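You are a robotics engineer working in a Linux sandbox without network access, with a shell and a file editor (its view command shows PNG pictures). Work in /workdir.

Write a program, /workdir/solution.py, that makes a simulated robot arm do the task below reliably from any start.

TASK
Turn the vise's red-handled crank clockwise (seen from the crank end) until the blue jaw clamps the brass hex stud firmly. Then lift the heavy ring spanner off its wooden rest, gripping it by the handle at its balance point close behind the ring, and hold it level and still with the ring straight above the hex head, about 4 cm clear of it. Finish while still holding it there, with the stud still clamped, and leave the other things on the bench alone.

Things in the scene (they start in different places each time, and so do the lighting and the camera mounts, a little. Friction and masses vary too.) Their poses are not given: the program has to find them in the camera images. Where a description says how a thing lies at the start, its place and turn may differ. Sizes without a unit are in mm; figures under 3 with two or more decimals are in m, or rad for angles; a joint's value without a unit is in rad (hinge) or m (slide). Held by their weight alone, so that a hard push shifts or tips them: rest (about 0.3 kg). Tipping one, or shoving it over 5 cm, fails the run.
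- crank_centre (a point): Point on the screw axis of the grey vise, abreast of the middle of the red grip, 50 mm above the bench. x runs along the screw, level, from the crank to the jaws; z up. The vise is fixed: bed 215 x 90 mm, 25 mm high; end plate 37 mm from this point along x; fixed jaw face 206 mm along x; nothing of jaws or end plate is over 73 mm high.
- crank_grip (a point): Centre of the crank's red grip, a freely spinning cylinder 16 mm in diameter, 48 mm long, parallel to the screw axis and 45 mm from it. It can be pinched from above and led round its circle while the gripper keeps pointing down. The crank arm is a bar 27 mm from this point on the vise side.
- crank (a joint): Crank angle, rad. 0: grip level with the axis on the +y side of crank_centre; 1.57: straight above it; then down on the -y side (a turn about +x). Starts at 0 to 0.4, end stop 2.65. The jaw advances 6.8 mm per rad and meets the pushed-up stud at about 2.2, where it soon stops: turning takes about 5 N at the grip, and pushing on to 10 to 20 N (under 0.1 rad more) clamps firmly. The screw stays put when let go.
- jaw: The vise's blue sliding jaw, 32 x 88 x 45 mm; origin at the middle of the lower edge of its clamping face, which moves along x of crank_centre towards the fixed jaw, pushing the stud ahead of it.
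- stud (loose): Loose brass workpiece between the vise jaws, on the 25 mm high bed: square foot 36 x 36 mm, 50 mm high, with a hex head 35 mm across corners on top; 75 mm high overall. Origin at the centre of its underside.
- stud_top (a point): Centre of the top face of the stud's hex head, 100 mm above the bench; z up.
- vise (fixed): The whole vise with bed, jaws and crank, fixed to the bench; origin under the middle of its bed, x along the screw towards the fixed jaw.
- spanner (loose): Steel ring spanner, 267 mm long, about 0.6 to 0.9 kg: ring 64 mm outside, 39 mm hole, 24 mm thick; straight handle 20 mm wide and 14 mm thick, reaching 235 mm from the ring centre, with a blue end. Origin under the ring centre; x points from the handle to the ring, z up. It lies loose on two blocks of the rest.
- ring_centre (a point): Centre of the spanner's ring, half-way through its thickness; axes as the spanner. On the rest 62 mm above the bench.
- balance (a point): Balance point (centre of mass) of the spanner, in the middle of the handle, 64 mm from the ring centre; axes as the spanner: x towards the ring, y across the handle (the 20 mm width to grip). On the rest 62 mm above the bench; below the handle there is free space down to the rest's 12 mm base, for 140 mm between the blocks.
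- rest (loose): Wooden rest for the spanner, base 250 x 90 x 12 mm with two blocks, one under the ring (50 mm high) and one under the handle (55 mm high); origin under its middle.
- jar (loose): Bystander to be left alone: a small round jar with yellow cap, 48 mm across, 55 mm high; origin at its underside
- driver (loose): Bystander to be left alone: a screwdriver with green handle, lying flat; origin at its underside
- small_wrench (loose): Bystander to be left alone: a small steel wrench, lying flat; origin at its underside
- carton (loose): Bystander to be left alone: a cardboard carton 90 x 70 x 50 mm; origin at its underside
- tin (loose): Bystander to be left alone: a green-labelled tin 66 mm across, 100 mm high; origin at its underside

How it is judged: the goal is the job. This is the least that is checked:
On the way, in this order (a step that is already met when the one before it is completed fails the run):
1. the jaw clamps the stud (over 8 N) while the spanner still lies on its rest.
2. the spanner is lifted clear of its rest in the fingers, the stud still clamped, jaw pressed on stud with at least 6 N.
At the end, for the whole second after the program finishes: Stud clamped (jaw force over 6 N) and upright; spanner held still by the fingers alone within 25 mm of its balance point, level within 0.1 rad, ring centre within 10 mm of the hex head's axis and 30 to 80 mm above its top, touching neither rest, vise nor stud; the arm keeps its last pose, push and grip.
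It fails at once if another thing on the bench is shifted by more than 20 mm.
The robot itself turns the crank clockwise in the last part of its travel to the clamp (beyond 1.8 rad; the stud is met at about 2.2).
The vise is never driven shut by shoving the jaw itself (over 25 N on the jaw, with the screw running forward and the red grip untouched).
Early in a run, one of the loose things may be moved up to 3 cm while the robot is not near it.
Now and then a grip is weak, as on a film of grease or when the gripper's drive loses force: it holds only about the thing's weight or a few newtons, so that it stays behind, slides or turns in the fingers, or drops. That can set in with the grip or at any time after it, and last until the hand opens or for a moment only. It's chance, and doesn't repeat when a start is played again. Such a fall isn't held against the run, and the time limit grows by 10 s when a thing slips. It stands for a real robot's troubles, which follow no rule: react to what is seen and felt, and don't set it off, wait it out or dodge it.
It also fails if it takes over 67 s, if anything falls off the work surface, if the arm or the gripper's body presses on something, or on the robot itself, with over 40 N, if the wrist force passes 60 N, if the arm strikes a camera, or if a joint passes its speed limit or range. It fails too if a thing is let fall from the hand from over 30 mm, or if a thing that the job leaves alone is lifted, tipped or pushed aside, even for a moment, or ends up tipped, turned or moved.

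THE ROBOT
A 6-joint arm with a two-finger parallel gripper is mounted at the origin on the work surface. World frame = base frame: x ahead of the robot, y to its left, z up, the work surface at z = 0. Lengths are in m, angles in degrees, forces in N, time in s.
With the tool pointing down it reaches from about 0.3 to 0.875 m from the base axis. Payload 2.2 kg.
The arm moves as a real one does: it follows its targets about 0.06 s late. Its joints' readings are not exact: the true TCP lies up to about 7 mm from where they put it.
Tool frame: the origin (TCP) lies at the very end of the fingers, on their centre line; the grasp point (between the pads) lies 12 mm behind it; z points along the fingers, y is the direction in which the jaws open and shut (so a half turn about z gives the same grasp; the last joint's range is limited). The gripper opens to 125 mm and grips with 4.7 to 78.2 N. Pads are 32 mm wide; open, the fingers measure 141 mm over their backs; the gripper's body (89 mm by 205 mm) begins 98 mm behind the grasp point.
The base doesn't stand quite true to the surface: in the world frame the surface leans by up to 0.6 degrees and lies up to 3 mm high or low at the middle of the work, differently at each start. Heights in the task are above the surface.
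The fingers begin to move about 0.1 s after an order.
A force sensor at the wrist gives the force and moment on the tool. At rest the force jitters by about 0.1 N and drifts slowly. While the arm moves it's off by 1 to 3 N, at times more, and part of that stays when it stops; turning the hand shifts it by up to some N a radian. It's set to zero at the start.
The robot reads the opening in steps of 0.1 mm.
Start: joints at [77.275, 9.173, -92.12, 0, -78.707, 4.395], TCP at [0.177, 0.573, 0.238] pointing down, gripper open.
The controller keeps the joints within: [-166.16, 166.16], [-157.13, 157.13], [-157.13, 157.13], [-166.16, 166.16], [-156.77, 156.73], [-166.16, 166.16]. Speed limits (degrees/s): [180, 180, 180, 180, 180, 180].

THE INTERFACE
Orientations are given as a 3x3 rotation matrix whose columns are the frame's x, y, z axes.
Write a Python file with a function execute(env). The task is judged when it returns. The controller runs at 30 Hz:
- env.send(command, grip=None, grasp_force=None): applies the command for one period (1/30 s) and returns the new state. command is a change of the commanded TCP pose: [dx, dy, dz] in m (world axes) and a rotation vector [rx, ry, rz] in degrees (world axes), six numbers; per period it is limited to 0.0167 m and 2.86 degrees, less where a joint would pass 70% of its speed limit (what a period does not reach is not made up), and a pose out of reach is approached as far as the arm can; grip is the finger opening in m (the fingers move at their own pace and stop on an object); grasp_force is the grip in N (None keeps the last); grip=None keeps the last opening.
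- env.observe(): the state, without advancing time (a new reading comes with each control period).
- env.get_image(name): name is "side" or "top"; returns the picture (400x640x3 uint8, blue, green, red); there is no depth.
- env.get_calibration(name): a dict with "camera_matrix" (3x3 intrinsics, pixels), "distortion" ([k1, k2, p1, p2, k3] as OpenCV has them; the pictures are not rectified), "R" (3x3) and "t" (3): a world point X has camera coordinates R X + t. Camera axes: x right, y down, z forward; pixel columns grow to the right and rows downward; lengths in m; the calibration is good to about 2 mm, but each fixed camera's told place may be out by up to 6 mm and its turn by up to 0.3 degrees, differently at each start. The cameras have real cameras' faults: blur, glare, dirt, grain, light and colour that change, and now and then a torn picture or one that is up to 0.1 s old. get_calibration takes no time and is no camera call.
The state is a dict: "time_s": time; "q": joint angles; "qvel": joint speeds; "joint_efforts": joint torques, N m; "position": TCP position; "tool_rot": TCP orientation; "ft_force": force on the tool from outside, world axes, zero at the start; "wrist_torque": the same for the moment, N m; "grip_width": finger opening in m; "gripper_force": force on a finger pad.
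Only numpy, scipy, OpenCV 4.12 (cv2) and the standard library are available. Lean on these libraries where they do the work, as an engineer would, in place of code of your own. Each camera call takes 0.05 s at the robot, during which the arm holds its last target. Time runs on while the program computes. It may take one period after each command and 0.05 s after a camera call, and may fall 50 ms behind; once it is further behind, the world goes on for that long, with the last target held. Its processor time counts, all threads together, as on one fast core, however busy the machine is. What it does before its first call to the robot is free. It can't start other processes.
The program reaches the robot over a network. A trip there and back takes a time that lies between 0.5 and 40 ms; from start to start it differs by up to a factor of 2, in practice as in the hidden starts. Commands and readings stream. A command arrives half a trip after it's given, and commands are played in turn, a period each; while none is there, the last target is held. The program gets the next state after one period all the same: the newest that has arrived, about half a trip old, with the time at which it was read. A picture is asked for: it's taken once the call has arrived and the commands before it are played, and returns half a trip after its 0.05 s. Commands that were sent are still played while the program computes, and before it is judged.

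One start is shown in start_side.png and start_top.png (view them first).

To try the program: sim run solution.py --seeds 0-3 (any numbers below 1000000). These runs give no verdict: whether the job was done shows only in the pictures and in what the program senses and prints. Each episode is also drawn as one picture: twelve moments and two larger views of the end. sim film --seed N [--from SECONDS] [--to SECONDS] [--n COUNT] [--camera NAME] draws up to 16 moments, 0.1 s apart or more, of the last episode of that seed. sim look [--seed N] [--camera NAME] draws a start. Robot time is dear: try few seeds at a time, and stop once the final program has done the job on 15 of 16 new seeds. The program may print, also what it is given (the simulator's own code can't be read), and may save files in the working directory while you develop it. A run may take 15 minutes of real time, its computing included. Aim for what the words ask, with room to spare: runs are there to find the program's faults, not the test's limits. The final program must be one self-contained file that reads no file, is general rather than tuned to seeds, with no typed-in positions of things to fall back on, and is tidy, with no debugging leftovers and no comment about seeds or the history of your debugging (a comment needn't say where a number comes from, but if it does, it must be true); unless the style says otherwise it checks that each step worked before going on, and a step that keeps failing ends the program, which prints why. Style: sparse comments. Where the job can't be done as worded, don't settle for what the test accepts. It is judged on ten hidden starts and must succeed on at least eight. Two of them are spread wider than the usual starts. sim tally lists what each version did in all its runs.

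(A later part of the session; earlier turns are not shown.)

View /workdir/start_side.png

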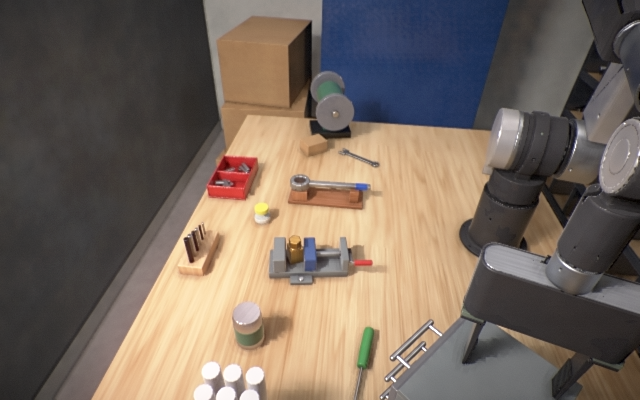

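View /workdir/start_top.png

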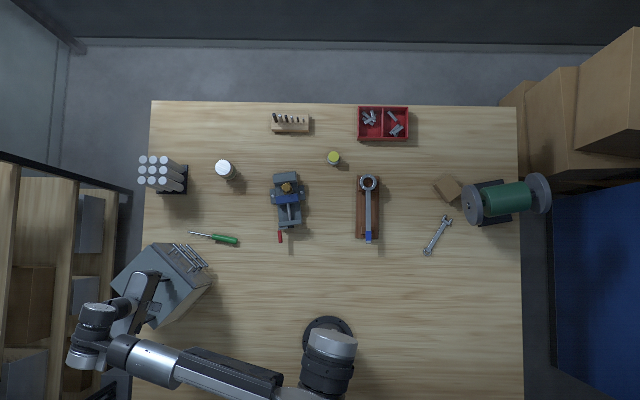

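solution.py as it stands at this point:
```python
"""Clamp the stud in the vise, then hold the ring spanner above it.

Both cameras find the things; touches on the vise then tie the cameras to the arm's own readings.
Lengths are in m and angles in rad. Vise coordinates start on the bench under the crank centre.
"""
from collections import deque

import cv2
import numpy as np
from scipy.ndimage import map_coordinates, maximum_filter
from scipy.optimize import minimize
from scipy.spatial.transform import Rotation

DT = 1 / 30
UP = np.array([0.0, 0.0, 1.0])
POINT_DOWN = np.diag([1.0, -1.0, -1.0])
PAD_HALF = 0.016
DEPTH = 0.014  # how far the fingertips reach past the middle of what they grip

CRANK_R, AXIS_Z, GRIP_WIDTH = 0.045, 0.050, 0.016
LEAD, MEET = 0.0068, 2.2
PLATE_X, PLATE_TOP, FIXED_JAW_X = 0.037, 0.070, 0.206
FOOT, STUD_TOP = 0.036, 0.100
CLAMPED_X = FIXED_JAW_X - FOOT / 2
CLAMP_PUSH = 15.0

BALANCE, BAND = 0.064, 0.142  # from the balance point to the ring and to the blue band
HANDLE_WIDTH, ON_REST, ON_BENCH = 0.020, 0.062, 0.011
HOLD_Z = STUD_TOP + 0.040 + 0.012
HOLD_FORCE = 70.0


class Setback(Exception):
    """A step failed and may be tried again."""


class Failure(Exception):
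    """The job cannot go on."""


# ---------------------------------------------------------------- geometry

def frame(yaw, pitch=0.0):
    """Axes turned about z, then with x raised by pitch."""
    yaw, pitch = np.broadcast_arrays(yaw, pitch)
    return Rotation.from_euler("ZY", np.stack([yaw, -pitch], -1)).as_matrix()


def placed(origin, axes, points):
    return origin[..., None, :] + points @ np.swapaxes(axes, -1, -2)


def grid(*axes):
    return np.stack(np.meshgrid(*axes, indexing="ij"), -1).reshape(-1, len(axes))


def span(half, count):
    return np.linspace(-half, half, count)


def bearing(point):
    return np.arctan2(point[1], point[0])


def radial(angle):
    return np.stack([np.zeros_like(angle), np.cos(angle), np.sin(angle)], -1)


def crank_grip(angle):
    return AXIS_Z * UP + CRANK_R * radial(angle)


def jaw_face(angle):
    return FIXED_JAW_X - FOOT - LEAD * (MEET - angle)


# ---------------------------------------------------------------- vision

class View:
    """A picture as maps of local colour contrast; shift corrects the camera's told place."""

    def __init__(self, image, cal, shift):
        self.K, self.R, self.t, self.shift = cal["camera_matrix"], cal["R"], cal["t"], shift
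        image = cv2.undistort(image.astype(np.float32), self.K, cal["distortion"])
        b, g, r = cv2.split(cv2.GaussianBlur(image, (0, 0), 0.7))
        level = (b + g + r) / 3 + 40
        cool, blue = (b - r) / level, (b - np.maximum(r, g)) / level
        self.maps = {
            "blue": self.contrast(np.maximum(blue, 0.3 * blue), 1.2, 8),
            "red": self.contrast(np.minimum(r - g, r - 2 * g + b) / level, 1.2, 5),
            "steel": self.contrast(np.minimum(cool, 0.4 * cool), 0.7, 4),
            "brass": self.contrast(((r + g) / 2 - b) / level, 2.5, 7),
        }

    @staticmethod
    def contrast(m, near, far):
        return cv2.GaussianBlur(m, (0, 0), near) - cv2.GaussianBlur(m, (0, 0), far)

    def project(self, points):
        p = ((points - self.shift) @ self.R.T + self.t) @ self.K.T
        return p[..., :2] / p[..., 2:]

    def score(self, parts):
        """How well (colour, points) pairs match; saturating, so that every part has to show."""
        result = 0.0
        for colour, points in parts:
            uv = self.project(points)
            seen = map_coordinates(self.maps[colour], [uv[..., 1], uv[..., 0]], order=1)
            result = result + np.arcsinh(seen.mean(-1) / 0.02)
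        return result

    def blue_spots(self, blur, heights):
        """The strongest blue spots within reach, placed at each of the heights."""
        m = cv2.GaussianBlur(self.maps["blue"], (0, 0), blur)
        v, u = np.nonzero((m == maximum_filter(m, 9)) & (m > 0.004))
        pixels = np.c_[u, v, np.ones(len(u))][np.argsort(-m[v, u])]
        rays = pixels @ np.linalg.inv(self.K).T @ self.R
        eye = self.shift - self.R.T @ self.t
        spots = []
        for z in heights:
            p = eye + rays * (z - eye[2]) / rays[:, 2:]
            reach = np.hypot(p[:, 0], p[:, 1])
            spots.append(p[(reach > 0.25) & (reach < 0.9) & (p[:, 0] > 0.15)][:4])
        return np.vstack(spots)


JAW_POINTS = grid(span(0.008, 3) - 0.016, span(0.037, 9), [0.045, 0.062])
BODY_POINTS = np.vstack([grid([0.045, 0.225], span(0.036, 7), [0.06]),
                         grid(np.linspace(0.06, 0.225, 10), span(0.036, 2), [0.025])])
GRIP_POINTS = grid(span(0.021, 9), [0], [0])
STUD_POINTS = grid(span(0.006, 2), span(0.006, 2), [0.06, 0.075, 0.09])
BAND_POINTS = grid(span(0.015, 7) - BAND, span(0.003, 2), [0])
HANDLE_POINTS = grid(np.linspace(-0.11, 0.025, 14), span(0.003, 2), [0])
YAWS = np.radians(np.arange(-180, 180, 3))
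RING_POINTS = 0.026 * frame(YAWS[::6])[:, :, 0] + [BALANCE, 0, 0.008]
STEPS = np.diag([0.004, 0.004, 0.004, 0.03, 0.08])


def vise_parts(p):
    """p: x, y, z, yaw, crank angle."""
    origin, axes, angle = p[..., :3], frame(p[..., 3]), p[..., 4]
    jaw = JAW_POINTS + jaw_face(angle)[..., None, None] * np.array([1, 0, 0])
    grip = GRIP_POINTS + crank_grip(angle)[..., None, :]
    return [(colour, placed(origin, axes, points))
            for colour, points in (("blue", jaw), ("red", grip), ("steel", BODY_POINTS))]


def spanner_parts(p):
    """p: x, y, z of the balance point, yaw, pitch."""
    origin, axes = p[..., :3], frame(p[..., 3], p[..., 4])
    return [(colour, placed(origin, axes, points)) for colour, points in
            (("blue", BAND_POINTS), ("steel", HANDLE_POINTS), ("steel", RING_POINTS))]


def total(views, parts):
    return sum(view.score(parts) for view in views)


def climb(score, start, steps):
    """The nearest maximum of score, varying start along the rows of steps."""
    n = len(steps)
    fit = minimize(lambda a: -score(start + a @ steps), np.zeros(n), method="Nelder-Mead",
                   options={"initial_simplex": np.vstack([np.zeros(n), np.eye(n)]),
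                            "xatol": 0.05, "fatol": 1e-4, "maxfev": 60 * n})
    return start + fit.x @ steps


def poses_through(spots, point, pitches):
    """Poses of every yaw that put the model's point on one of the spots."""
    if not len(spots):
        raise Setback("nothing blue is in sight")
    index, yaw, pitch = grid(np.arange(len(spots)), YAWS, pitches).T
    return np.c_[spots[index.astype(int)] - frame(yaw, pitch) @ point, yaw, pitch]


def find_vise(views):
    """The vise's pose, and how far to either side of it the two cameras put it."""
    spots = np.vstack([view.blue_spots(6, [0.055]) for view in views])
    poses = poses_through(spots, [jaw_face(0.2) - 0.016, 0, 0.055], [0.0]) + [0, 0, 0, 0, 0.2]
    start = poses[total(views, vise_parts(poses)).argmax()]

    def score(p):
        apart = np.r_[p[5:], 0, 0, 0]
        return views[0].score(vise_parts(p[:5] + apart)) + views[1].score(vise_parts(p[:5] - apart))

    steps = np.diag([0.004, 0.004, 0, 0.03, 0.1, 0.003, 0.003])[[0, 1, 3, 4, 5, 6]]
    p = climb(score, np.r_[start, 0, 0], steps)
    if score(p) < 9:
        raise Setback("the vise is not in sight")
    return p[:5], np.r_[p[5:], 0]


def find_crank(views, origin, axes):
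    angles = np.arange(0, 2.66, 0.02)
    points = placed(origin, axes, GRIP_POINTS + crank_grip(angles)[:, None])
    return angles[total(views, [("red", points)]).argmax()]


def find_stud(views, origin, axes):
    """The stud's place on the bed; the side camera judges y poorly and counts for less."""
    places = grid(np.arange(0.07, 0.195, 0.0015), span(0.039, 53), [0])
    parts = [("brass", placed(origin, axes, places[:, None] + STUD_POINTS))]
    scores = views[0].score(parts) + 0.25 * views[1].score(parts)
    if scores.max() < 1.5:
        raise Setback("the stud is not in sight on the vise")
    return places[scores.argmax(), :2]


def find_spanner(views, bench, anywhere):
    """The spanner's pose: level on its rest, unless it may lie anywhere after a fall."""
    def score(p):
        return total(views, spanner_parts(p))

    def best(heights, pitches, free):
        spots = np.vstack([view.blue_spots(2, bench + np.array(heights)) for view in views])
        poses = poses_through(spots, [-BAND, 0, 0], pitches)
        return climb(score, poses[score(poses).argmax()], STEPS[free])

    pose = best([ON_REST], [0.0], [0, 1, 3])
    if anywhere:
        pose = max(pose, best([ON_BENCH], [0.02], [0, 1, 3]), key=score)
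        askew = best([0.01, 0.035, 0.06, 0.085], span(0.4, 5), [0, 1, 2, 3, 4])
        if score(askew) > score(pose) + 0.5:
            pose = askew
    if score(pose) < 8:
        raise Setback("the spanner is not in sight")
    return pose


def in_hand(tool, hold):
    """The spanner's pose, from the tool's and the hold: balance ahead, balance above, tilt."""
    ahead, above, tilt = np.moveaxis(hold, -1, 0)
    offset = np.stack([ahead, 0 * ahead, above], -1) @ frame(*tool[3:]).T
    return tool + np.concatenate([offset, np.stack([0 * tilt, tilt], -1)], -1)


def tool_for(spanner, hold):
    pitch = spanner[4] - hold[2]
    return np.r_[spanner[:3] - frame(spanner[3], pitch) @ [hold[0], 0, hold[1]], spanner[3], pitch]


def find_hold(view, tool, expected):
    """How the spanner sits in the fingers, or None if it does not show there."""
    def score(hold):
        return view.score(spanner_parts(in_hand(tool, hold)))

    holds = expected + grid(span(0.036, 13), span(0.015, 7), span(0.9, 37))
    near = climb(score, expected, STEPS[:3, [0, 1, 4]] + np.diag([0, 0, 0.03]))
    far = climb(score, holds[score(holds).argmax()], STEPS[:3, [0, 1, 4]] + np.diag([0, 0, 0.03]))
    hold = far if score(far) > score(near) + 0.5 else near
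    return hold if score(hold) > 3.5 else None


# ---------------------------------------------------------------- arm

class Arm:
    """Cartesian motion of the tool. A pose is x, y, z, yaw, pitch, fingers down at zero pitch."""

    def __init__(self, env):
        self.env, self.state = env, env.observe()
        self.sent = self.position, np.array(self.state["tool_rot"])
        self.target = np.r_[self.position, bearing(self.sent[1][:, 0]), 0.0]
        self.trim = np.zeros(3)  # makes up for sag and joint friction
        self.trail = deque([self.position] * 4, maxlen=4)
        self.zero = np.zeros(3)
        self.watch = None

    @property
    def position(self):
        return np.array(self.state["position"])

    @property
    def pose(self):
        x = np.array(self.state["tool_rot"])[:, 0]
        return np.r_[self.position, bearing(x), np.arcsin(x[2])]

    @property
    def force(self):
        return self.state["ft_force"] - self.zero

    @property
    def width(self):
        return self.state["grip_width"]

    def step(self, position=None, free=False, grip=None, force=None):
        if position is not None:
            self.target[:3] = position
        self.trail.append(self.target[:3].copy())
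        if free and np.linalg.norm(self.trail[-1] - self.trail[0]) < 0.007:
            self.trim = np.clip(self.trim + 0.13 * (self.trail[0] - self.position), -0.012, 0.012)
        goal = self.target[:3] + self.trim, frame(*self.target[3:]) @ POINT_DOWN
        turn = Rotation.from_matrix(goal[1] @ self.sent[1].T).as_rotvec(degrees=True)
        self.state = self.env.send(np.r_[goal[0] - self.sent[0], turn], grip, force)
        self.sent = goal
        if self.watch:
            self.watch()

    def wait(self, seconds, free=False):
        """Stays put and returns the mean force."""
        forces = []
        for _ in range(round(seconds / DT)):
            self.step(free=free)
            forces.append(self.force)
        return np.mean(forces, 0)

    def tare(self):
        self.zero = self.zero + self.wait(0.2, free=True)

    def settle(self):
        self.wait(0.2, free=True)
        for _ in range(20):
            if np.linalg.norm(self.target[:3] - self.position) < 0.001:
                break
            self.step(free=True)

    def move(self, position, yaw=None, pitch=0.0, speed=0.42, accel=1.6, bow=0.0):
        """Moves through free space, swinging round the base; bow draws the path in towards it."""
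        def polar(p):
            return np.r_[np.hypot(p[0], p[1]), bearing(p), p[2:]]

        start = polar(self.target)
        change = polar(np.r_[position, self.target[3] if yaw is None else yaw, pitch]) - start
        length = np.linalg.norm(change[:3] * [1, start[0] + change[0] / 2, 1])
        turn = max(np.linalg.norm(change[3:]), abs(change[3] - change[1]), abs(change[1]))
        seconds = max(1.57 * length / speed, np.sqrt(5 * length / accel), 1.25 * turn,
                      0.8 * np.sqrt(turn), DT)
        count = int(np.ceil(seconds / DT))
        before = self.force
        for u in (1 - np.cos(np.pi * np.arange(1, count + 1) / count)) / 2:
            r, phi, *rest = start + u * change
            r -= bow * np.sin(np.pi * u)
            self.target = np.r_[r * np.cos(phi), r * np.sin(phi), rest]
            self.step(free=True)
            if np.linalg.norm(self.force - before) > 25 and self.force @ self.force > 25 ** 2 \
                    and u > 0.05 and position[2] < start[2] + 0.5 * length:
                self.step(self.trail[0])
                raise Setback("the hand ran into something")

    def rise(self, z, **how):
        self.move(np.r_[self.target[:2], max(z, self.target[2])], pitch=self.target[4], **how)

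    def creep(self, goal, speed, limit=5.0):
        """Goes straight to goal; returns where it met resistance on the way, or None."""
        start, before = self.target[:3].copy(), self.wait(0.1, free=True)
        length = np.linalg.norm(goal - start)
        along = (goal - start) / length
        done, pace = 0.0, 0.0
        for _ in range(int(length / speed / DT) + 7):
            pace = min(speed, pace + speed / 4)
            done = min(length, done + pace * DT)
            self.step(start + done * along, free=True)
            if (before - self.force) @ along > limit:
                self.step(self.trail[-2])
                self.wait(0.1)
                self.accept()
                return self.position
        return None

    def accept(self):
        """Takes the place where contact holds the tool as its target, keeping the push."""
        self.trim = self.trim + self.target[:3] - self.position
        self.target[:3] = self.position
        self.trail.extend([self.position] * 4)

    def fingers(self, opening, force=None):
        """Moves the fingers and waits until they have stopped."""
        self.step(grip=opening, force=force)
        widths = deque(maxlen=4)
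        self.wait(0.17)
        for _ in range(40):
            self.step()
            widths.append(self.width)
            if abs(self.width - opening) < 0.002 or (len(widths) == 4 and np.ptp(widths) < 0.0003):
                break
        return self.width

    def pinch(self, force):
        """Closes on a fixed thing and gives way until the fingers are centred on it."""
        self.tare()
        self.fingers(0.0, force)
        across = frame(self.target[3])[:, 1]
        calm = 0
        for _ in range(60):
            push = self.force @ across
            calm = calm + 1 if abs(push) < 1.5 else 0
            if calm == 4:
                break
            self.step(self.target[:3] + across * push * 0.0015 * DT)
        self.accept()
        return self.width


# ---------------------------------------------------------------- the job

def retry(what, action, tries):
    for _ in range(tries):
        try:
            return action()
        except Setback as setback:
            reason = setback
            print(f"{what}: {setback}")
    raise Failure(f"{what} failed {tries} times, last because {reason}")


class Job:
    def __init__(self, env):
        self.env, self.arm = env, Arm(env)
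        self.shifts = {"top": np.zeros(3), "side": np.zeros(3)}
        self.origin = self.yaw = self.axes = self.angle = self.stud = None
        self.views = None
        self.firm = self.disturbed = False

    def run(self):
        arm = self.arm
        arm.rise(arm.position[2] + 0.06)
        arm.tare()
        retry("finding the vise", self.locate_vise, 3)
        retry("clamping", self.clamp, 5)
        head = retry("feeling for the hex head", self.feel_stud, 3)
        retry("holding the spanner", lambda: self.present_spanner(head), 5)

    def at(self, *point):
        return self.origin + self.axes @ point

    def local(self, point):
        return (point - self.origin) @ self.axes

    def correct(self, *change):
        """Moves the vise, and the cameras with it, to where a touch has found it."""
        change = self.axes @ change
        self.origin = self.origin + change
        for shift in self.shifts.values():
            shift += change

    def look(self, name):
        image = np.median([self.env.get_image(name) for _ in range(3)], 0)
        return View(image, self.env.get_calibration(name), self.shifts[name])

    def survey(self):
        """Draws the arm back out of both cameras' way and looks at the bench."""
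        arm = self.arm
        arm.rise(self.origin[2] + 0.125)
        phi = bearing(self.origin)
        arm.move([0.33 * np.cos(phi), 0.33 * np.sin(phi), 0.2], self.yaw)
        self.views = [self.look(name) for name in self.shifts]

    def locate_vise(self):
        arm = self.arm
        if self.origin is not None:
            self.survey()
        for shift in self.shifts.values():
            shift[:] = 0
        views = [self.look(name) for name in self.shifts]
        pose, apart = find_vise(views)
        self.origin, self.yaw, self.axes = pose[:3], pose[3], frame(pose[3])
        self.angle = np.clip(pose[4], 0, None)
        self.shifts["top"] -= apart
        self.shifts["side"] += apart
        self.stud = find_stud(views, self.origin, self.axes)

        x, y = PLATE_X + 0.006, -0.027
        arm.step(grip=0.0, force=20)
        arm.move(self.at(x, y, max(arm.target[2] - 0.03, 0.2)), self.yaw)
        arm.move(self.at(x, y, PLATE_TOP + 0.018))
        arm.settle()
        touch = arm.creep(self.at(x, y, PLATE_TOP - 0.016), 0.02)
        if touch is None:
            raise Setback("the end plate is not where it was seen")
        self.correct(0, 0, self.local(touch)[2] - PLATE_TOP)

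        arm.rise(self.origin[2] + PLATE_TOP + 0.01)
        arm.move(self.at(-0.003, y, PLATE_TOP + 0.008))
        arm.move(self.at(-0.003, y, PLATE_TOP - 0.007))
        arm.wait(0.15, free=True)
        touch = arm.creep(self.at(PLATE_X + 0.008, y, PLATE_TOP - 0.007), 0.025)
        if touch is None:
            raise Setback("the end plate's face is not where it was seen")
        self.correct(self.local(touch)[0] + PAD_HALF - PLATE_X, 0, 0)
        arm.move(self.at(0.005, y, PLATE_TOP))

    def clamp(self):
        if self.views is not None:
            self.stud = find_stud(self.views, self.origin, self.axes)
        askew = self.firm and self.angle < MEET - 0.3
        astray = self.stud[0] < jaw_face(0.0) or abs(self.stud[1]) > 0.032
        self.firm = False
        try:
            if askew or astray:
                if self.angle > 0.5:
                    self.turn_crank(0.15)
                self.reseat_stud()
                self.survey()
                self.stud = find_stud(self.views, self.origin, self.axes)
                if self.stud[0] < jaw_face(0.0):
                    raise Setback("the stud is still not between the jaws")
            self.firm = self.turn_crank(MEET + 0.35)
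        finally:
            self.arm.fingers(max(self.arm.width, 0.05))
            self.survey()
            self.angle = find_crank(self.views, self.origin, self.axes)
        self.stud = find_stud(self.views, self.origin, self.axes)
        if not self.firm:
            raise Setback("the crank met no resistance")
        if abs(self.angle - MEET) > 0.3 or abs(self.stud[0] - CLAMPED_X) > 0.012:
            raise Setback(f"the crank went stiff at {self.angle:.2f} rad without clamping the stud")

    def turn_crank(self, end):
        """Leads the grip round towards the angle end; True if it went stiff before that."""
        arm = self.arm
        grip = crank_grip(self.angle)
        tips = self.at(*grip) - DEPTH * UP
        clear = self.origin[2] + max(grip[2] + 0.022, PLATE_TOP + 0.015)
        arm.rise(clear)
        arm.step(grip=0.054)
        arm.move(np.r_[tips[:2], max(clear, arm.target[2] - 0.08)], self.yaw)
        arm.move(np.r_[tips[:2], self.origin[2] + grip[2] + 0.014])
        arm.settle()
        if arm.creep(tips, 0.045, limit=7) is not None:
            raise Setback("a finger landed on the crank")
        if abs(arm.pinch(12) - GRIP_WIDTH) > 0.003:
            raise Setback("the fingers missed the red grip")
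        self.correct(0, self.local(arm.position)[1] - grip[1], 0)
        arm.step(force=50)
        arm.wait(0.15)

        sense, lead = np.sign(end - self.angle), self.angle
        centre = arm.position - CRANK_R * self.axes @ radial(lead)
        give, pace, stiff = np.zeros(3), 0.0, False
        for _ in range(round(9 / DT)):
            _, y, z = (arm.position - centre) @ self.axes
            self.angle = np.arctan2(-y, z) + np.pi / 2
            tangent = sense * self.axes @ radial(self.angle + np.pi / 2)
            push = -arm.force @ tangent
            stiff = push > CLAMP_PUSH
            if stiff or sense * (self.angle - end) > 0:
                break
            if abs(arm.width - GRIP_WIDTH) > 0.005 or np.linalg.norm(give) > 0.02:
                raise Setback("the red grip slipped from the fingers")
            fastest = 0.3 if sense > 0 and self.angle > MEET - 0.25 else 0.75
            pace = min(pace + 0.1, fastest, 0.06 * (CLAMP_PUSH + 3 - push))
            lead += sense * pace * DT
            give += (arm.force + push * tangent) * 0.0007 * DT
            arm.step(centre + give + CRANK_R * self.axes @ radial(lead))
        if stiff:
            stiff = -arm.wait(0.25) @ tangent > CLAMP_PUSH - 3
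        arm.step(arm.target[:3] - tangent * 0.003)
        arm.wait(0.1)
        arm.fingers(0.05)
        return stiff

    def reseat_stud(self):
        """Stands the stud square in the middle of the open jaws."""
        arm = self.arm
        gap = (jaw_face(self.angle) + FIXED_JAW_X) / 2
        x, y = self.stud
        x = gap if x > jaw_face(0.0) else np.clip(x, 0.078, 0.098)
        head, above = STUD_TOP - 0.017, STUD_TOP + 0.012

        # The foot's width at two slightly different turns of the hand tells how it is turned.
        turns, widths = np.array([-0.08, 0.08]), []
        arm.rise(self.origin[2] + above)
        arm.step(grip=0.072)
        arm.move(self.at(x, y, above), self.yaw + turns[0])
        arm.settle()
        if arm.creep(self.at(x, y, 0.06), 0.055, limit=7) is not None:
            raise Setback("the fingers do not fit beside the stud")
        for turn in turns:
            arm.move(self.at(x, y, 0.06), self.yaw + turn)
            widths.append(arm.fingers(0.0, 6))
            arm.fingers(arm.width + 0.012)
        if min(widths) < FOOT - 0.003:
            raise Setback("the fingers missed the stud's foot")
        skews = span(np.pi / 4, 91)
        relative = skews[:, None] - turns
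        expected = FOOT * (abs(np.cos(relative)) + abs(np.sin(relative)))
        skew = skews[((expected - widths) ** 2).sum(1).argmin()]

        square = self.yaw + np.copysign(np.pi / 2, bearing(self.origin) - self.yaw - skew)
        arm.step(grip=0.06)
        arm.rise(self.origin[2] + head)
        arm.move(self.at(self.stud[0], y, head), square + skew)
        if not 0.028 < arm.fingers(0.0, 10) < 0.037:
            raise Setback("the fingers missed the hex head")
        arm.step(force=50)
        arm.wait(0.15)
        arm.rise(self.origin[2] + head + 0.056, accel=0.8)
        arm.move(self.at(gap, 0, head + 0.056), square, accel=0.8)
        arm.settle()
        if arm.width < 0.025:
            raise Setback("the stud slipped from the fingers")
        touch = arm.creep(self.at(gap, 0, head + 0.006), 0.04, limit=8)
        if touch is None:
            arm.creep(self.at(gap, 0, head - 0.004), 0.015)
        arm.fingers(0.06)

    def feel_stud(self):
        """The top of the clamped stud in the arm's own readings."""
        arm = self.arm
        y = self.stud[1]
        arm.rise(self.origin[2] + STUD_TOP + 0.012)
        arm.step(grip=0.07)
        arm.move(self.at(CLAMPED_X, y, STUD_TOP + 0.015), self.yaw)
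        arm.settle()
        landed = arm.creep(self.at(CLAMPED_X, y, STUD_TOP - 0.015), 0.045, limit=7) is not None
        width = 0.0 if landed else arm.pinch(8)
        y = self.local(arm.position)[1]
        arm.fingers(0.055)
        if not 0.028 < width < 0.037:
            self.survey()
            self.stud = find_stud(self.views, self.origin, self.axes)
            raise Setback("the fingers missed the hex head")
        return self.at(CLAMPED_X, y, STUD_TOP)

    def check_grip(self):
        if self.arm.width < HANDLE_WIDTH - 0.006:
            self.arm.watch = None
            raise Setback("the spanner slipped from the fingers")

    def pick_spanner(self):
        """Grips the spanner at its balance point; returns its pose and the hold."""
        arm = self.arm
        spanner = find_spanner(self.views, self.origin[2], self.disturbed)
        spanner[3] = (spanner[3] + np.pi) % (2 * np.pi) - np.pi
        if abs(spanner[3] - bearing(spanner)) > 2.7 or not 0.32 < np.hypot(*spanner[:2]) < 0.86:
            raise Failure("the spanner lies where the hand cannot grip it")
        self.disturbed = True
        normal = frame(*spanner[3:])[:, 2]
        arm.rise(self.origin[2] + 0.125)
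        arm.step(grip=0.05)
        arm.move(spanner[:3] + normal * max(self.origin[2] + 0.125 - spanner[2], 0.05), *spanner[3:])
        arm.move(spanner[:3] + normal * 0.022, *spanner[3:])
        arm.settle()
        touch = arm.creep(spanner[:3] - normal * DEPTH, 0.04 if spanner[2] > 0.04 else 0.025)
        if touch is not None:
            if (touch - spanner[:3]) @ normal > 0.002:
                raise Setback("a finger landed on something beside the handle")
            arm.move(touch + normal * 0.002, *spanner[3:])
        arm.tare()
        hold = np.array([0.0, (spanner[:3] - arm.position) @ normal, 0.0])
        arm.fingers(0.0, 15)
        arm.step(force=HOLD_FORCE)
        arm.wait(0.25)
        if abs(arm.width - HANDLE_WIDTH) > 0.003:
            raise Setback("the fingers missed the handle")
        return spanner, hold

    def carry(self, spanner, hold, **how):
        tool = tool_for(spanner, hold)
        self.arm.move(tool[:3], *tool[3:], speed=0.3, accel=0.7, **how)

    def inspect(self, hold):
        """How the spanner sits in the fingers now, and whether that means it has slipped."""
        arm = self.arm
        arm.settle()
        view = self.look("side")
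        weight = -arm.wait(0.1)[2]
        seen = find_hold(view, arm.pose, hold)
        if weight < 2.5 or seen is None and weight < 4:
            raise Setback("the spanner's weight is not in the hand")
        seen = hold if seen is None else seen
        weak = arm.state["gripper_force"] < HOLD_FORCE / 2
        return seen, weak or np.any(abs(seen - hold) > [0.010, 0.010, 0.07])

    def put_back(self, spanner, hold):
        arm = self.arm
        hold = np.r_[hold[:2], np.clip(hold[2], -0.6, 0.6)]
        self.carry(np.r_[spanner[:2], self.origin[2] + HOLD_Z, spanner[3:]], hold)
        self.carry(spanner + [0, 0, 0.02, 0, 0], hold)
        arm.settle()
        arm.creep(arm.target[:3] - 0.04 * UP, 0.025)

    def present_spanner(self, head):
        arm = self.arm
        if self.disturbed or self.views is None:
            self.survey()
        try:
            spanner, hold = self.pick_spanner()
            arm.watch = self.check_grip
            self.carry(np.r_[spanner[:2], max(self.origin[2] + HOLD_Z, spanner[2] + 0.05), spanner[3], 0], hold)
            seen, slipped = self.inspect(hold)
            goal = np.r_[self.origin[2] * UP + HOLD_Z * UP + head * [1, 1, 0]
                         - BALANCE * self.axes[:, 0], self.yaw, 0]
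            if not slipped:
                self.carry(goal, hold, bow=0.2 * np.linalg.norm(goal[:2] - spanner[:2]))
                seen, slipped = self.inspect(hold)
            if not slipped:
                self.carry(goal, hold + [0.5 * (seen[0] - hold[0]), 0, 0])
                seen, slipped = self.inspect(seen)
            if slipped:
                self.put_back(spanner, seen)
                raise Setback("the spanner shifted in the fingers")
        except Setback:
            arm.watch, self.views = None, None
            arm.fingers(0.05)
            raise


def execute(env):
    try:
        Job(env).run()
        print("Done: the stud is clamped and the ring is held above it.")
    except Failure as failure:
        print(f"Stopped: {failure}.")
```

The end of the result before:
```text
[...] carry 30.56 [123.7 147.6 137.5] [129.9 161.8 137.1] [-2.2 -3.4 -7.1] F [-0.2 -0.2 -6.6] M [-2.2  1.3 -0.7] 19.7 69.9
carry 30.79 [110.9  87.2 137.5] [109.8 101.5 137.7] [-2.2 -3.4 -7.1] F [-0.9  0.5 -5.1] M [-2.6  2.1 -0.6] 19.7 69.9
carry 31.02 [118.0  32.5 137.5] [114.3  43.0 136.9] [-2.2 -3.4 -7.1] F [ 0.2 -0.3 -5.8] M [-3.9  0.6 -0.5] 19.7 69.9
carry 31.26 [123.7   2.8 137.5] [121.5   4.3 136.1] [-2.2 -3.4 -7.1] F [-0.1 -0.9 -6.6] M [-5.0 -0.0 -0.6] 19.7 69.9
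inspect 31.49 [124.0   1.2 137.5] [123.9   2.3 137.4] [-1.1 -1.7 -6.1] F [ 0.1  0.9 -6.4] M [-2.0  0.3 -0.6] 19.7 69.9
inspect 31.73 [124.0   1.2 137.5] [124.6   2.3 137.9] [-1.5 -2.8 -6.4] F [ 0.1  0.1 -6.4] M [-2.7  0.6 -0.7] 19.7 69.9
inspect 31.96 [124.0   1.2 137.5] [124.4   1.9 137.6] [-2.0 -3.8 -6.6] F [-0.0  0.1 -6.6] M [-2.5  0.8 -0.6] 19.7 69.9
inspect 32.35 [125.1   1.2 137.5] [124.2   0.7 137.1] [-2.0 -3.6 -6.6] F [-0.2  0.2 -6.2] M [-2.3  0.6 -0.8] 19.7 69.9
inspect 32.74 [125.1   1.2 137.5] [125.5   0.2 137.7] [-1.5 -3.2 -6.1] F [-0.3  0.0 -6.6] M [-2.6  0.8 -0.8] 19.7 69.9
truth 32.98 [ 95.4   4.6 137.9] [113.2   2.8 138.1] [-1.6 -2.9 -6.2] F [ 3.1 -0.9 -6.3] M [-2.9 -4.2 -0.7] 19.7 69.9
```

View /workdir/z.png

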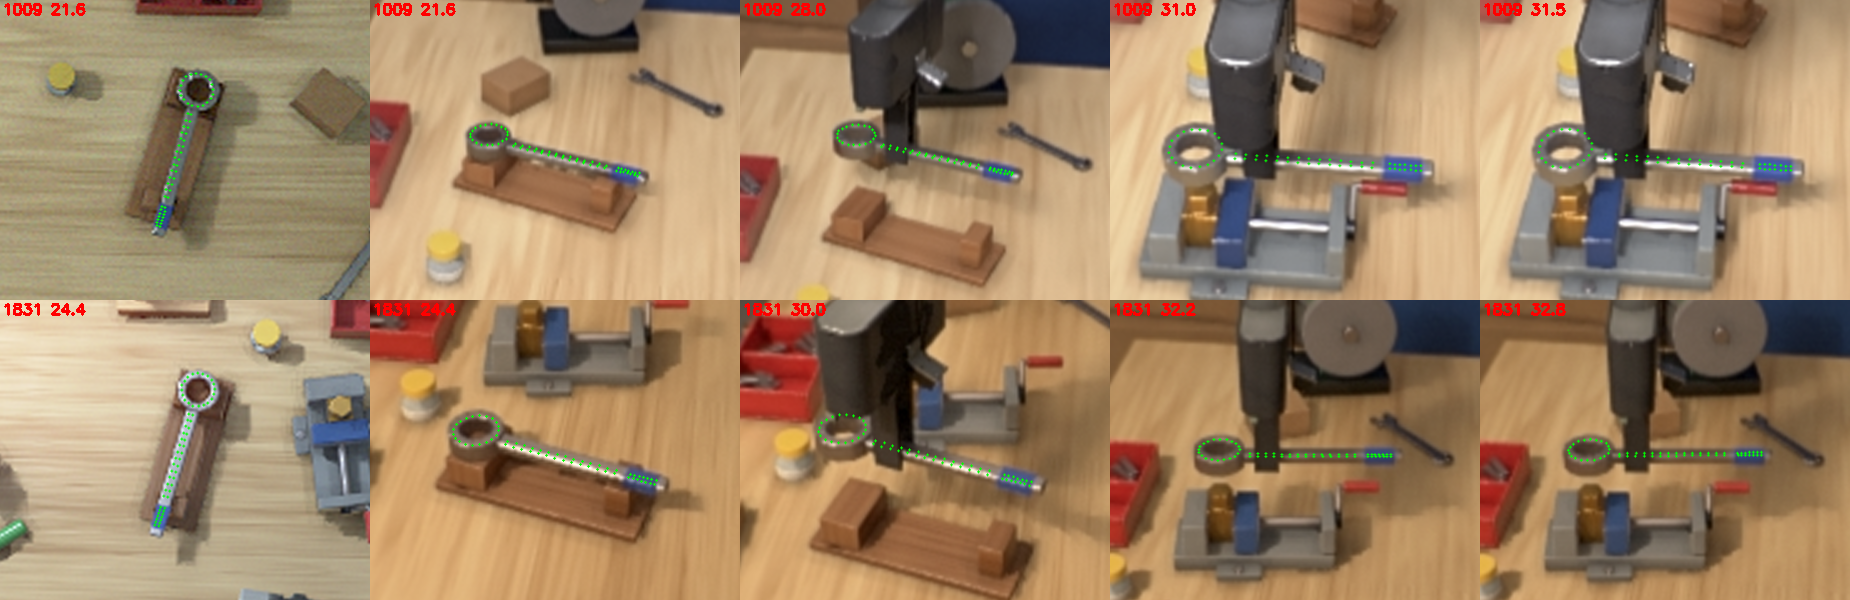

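```bash
cd /workdir; python3 - <<'E'
s=open('solution.py').read()
def rep(a,b):
    global s
    assert s.count(a)==1,a
    s=s.replace(a,b)
rep("accel=1.6, bow=0.0):","accel=1.6, bow=0.0, limit=25.0):")
rep('''        before = self.force
        for u''','''        limit = max(limit, np.linalg.norm(self.force) + 8)
        for u''')
rep('''            if np.linalg.norm(self.force - before) > 25 and self.force @ self.force > 25 ** 2 \\
                    and u > 0.05 and position[2] < start[2] + 0.5 * length:
''','''            if np.linalg.norm(self.force) > limit:
''')
rep('''        arm.rise(arm.position[2] + 0.06)
''','''        # The fingers may start resting on something, which falsifies the force sensor's zero.
        arm.rise(arm.position[2] + 0.06, accel=0.8, limit=np.inf)
''')
rep("grip[2] + 0.022","grip[2] + 0.026")
rep('''        arm.move(self.at(CLAMPED_X, y, STUD_TOP + 0.015), self.yaw)
''','''        arm.move(self.at(CLAMPED_X, y, STUD_TOP + 0.025), self.yaw)
        arm.move(self.at(CLAMPED_X, y, STUD_TOP + 0.008))
''')
rep('''        if self.views is not None:
            self.stud = find_stud(self.views, self.origin, self.axes)
        askew''','''        askew''')
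open('solution.py','w').write(s)
E
cat solution.py dev_tail.py > dev.py; sim run dev.py --seeds 11-12;  sim run dev.py --seeds 39; sim run dev.py --seeds 8-9
```

```text
seed 11: ran (56.33 s, 0.11 s of it while the program computed)
  peaks (forces smoothed over 0.04 s; joint_speed as a share of its limit): {'wrist_N': 17.04, 'joint_speed': 0.41}
  printed:
    0.8 find_vise (array([0.44  , 0.2807, 0.    , 0.0847, 0.0879]), array([-0.0059,  0.002 ,  0.    ])) 
    0.8 find_stud [ 0.0955 -0.0105] 
    6.0 correct [ 0.   0.  -7.5]
    8.2 correct [-5.  0.  0.]
    20.4 reseat_stud 
    22.9 find_stud [ 0.1765 -0.0045] 
    27.3 correct [0.  2.8 0. ]
    32.2 turn_crank (True, 2.268)
    33.7 find_crank 2.16 
    33.7 find_stud [ 0.1855 -0.0045] 
    38.4 feel_stud [ 0.188  -0.0028  0.1   ]
    38.4 find_spanner [ 0.5531 -0.2808  0.0545 -0.2383  0.    ] score 15.6
    45.4 find_hold [-0.003   0.0174  0.005 ] score 7.5 F[ 0.   0.  -7.1] gf 70 w 19.7
    49.0 find_hold [-0.0005  0.0154  0.008 ] score 7.7 F[-0.   0.1 -7.3] gf 70 w 19.7
    49.6 find_hold [-0.0006  0.0156  0.0078] score 7.4 F[-0.   0.1 -7.3] gf 70 w 19.7
    DONE 49.6 zero [-0.4 -0.1  0.3] tcp [ 0.1243 -0.0027  0.1378]
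    TRUTH ring ahead of tcp 64.7, final x err 1.0
    /workdir/logs/8187425544.pkl
seed 12: ran (54.85 s, 0.42 s of it while the program computed)
  peaks (forces smoothed over 0.04 s; joint_speed as a share of its limit): {'wrist_N': 18.31, 'joint_speed': 0.37}
  printed:
    0.8 find_vise (array([ 0.412 , -0.2778,  0.    , -0.1232,  0.3384]), array([-0.0024,  0.0059,  0.    ])) 
    0.8 find_stud [ 0.184 -0.003] 
    7.9 correct [ 0.   0.  -1.5]
    10.1 correct [-4.7  0.   0. ]
    13.8 correct [0.  4.1 0. ]
    18.1 turn_crank (True, 2.226)
    19.6 find_crank 2.2 
    19.6 find_stud [ 0.1885 -0.0015] 
    23.6 feel_stud [ 0.188  -0.0026  0.1   ]
    23.6 find_spanner [ 0.6029  0.2708  0.0605 -0.2846  0.    ] score 16.5
    30.6 find_hold [0.0016 0.0044 0.0138] score 6.2 F[ 0.  -0.1 -6.4] gf 70 w 19.7
    holding the spanner: the spanner shifted in the fingers
    36.6 find_spanner [ 0.6038  0.2754  0.0605 -0.3046  0.    ] score 16.5
    44.0 find_hold [0.0022 0.0052 0.0211] score 6.2 F[-0.1 -0.  -6.3] gf 70 w 19.7
    47.6 find_hold [-0.0013  0.0116  0.0011] score 7.2 F[-0.1  0.1 -6.2] gf 70 w 19.7
    48.1 find_hold [-0.0014  0.0119  0.0018] score 7.2 F[-0.1  0.  -6.2] gf 70 w 19.7
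    DONE 48.1 zero [0.1 0.3 0.4] tcp [ 0.1247 -0.0026  0.1374]
    TRUTH ring ahead of tcp 64.6, final x err 1.4
    /workdir/logs/8195105476.pkl
seed 11 drawn, picture: /workdir/pics/film_23_11.png
seed 12 drawn, picture: /workdir/pics/film_23_12.png
2 run
seed 39: ran (58.08 s, 0.08 s of it while the program computed)
  peaks (forces smoothed over 0.04 s; joint_speed as a share of its limit): {'wrist_N': 43.02, 'joint_speed': 0.4}
  printed:
    0.8 find_vise (array([ 0.4832, -0.2657,  0.    , -0.054 ,  0.3278]), array([-0.0009,  0.0015,  0.    ])) 
    0.8 find_stud [0.0985 0.0045] 
    7.9 correct [ 0.   0.  -5.3]
    10.1 correct [-5.5  0.   0. ]
    22.1 reseat_stud 
    24.6 find_stud [ 0.181  -0.0105] 
    28.8 correct [0. 9. 0.]
    33.2 turn_crank (True, 2.258)
    34.8 find_crank 2.2 
    34.8 find_stud [ 0.1885 -0.009 ] 
    39.6 feel_stud [ 0.188  -0.0089  0.1   ]
    39.6 find_spanner [ 0.5901  0.1186  0.0567 -0.1893  0.    ] score 13.5
    46.3 find_hold [0.0012 0.0129 0.0155] score 7.2 F[ 0.2 -0.  -6.2] gf 70 w 19.7
    49.5 find_hold [-0.0025  0.0172  0.0024] score 7.6 F[-0.   0.3 -6. ] gf 70 w 19.7
    50.7 find_hold [-0.0031  0.0174  0.0026] score 7.6 F[ 0.   0.2 -5.9] gf 70 w 19.7
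    DONE 50.7 zero [  5.3  -2.1 -33.4] tcp [ 0.1252 -0.0092  0.1344]
    TRUTH ring ahead of tcp 63.3, final x err 0.5
    /workdir/logs/2368392198.pkl
seed 39 drawn, picture: /workdir/pics/film_24_39.png
1 run
seed 8: ran (38.64 s, 0.08 s of it while the program computed)
  peaks (forces smoothed over 0.04 s; joint_speed as a share of its limit): {'wrist_N': 31.82, 'joint_speed': 0.36}
  printed:
    0.8 find_vise (array([ 0.4397,  0.1791, -0.    ,  0.3624,  0.2107]), array([0.0028, 0.0037, 0.    ])) 
    0.8 find_stud [ 0.1795 -0.006 ] 
    6.2 correct [ 0.  0. -4.]
    8.6 correct [0.3 0.  0. ]
    12.6 correct [0.  7.1 0. ]
    17.2 turn_crank (True, 2.224)
    18.6 find_crank 2.22 
    18.6 find_stud [ 0.1885 -0.0045] 
    22.7 feel_stud [ 0.188  -0.0042  0.1   ]
    22.7 find_spanner [ 0.5997 -0.2075  0.058  -0.1096  0.    ] score 17.6
    29.1 find_hold [-0.002   0.0183 -0.0074] score 7.8 F[ 0.2  0.1 -6.1] gf 70 w 19.7
    31.9 find_hold [ 0.0022  0.0155 -0.0019] score 7.9 F[-0.1 -0.3 -6.4] gf 70 w 19.7
    32.4 find_hold [ 0.0027  0.0156 -0.0015] score 7.8 F[-0.1 -0.3 -6.3] gf 70 w 19.7
    DONE 32.4 zero [ -3.1   0.6 -22.1] tcp [ 0.1231 -0.0043  0.1378]
    TRUTH ring ahead of tcp 64.6, final x err -0.3
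    /workdir/logs/7925493602.pkl
seed 9: ran (37.48 s, 0.09 s of it while the program computed)
  peaks (forces smoothed over 0.04 s; joint_speed as a share of its limit): {'wrist_N': 18.13, 'joint_speed': 0.36}
  printed:
    0.8 find_vise (array([ 0.4401, -0.1163, -0.    ,  0.2551,  0.2125]), array([ 0.0025, -0.0053,  0.    ])) 
    0.8 find_stud [0.181 0.003] 
    7.2 correct [ 0.   0.  -3.5]
    9.2 correct [-8.  0.  0.]
    12.5 correct [ 0. -2.  0.]
    16.9 turn_crank (True, 2.242)
    18.3 find_crank 2.2 
    18.3 find_stud [0.1885 0.003 ] 
    22.1 feel_stud [0.188  0.0026 0.1   ]
    22.1 find_spanner [0.6535 0.2006 0.0585 0.28   0.    ] score 17.2
    27.9 find_hold [-0.0013  0.0104  0.0027] score 7.8 F[ 0.1  0.1 -6.5] gf 70 w 19.7
    30.0 find_hold [-0.0014  0.0076 -0.0152] score 8.0 F[-0.1  0.1 -6.5] gf 70 w 19.7
    30.6 find_hold [-0.0014  0.0076 -0.0099] score 8.0 F[-0.   0.  -6.5] gf 70 w 19.7
    DONE 30.6 zero [-3.6 -3.4 -7.8] tcp [0.1249 0.0031 0.1373]
    TRUTH ring ahead of tcp 63.9, final x err 0.9
    /workdir/logs/7947726965.pkl
seed 8 drawn, picture: /workdir/pics/film_26_8.png
seed 9 drawn, picture: /workdir/pics/film_26_9.png
2 run
```

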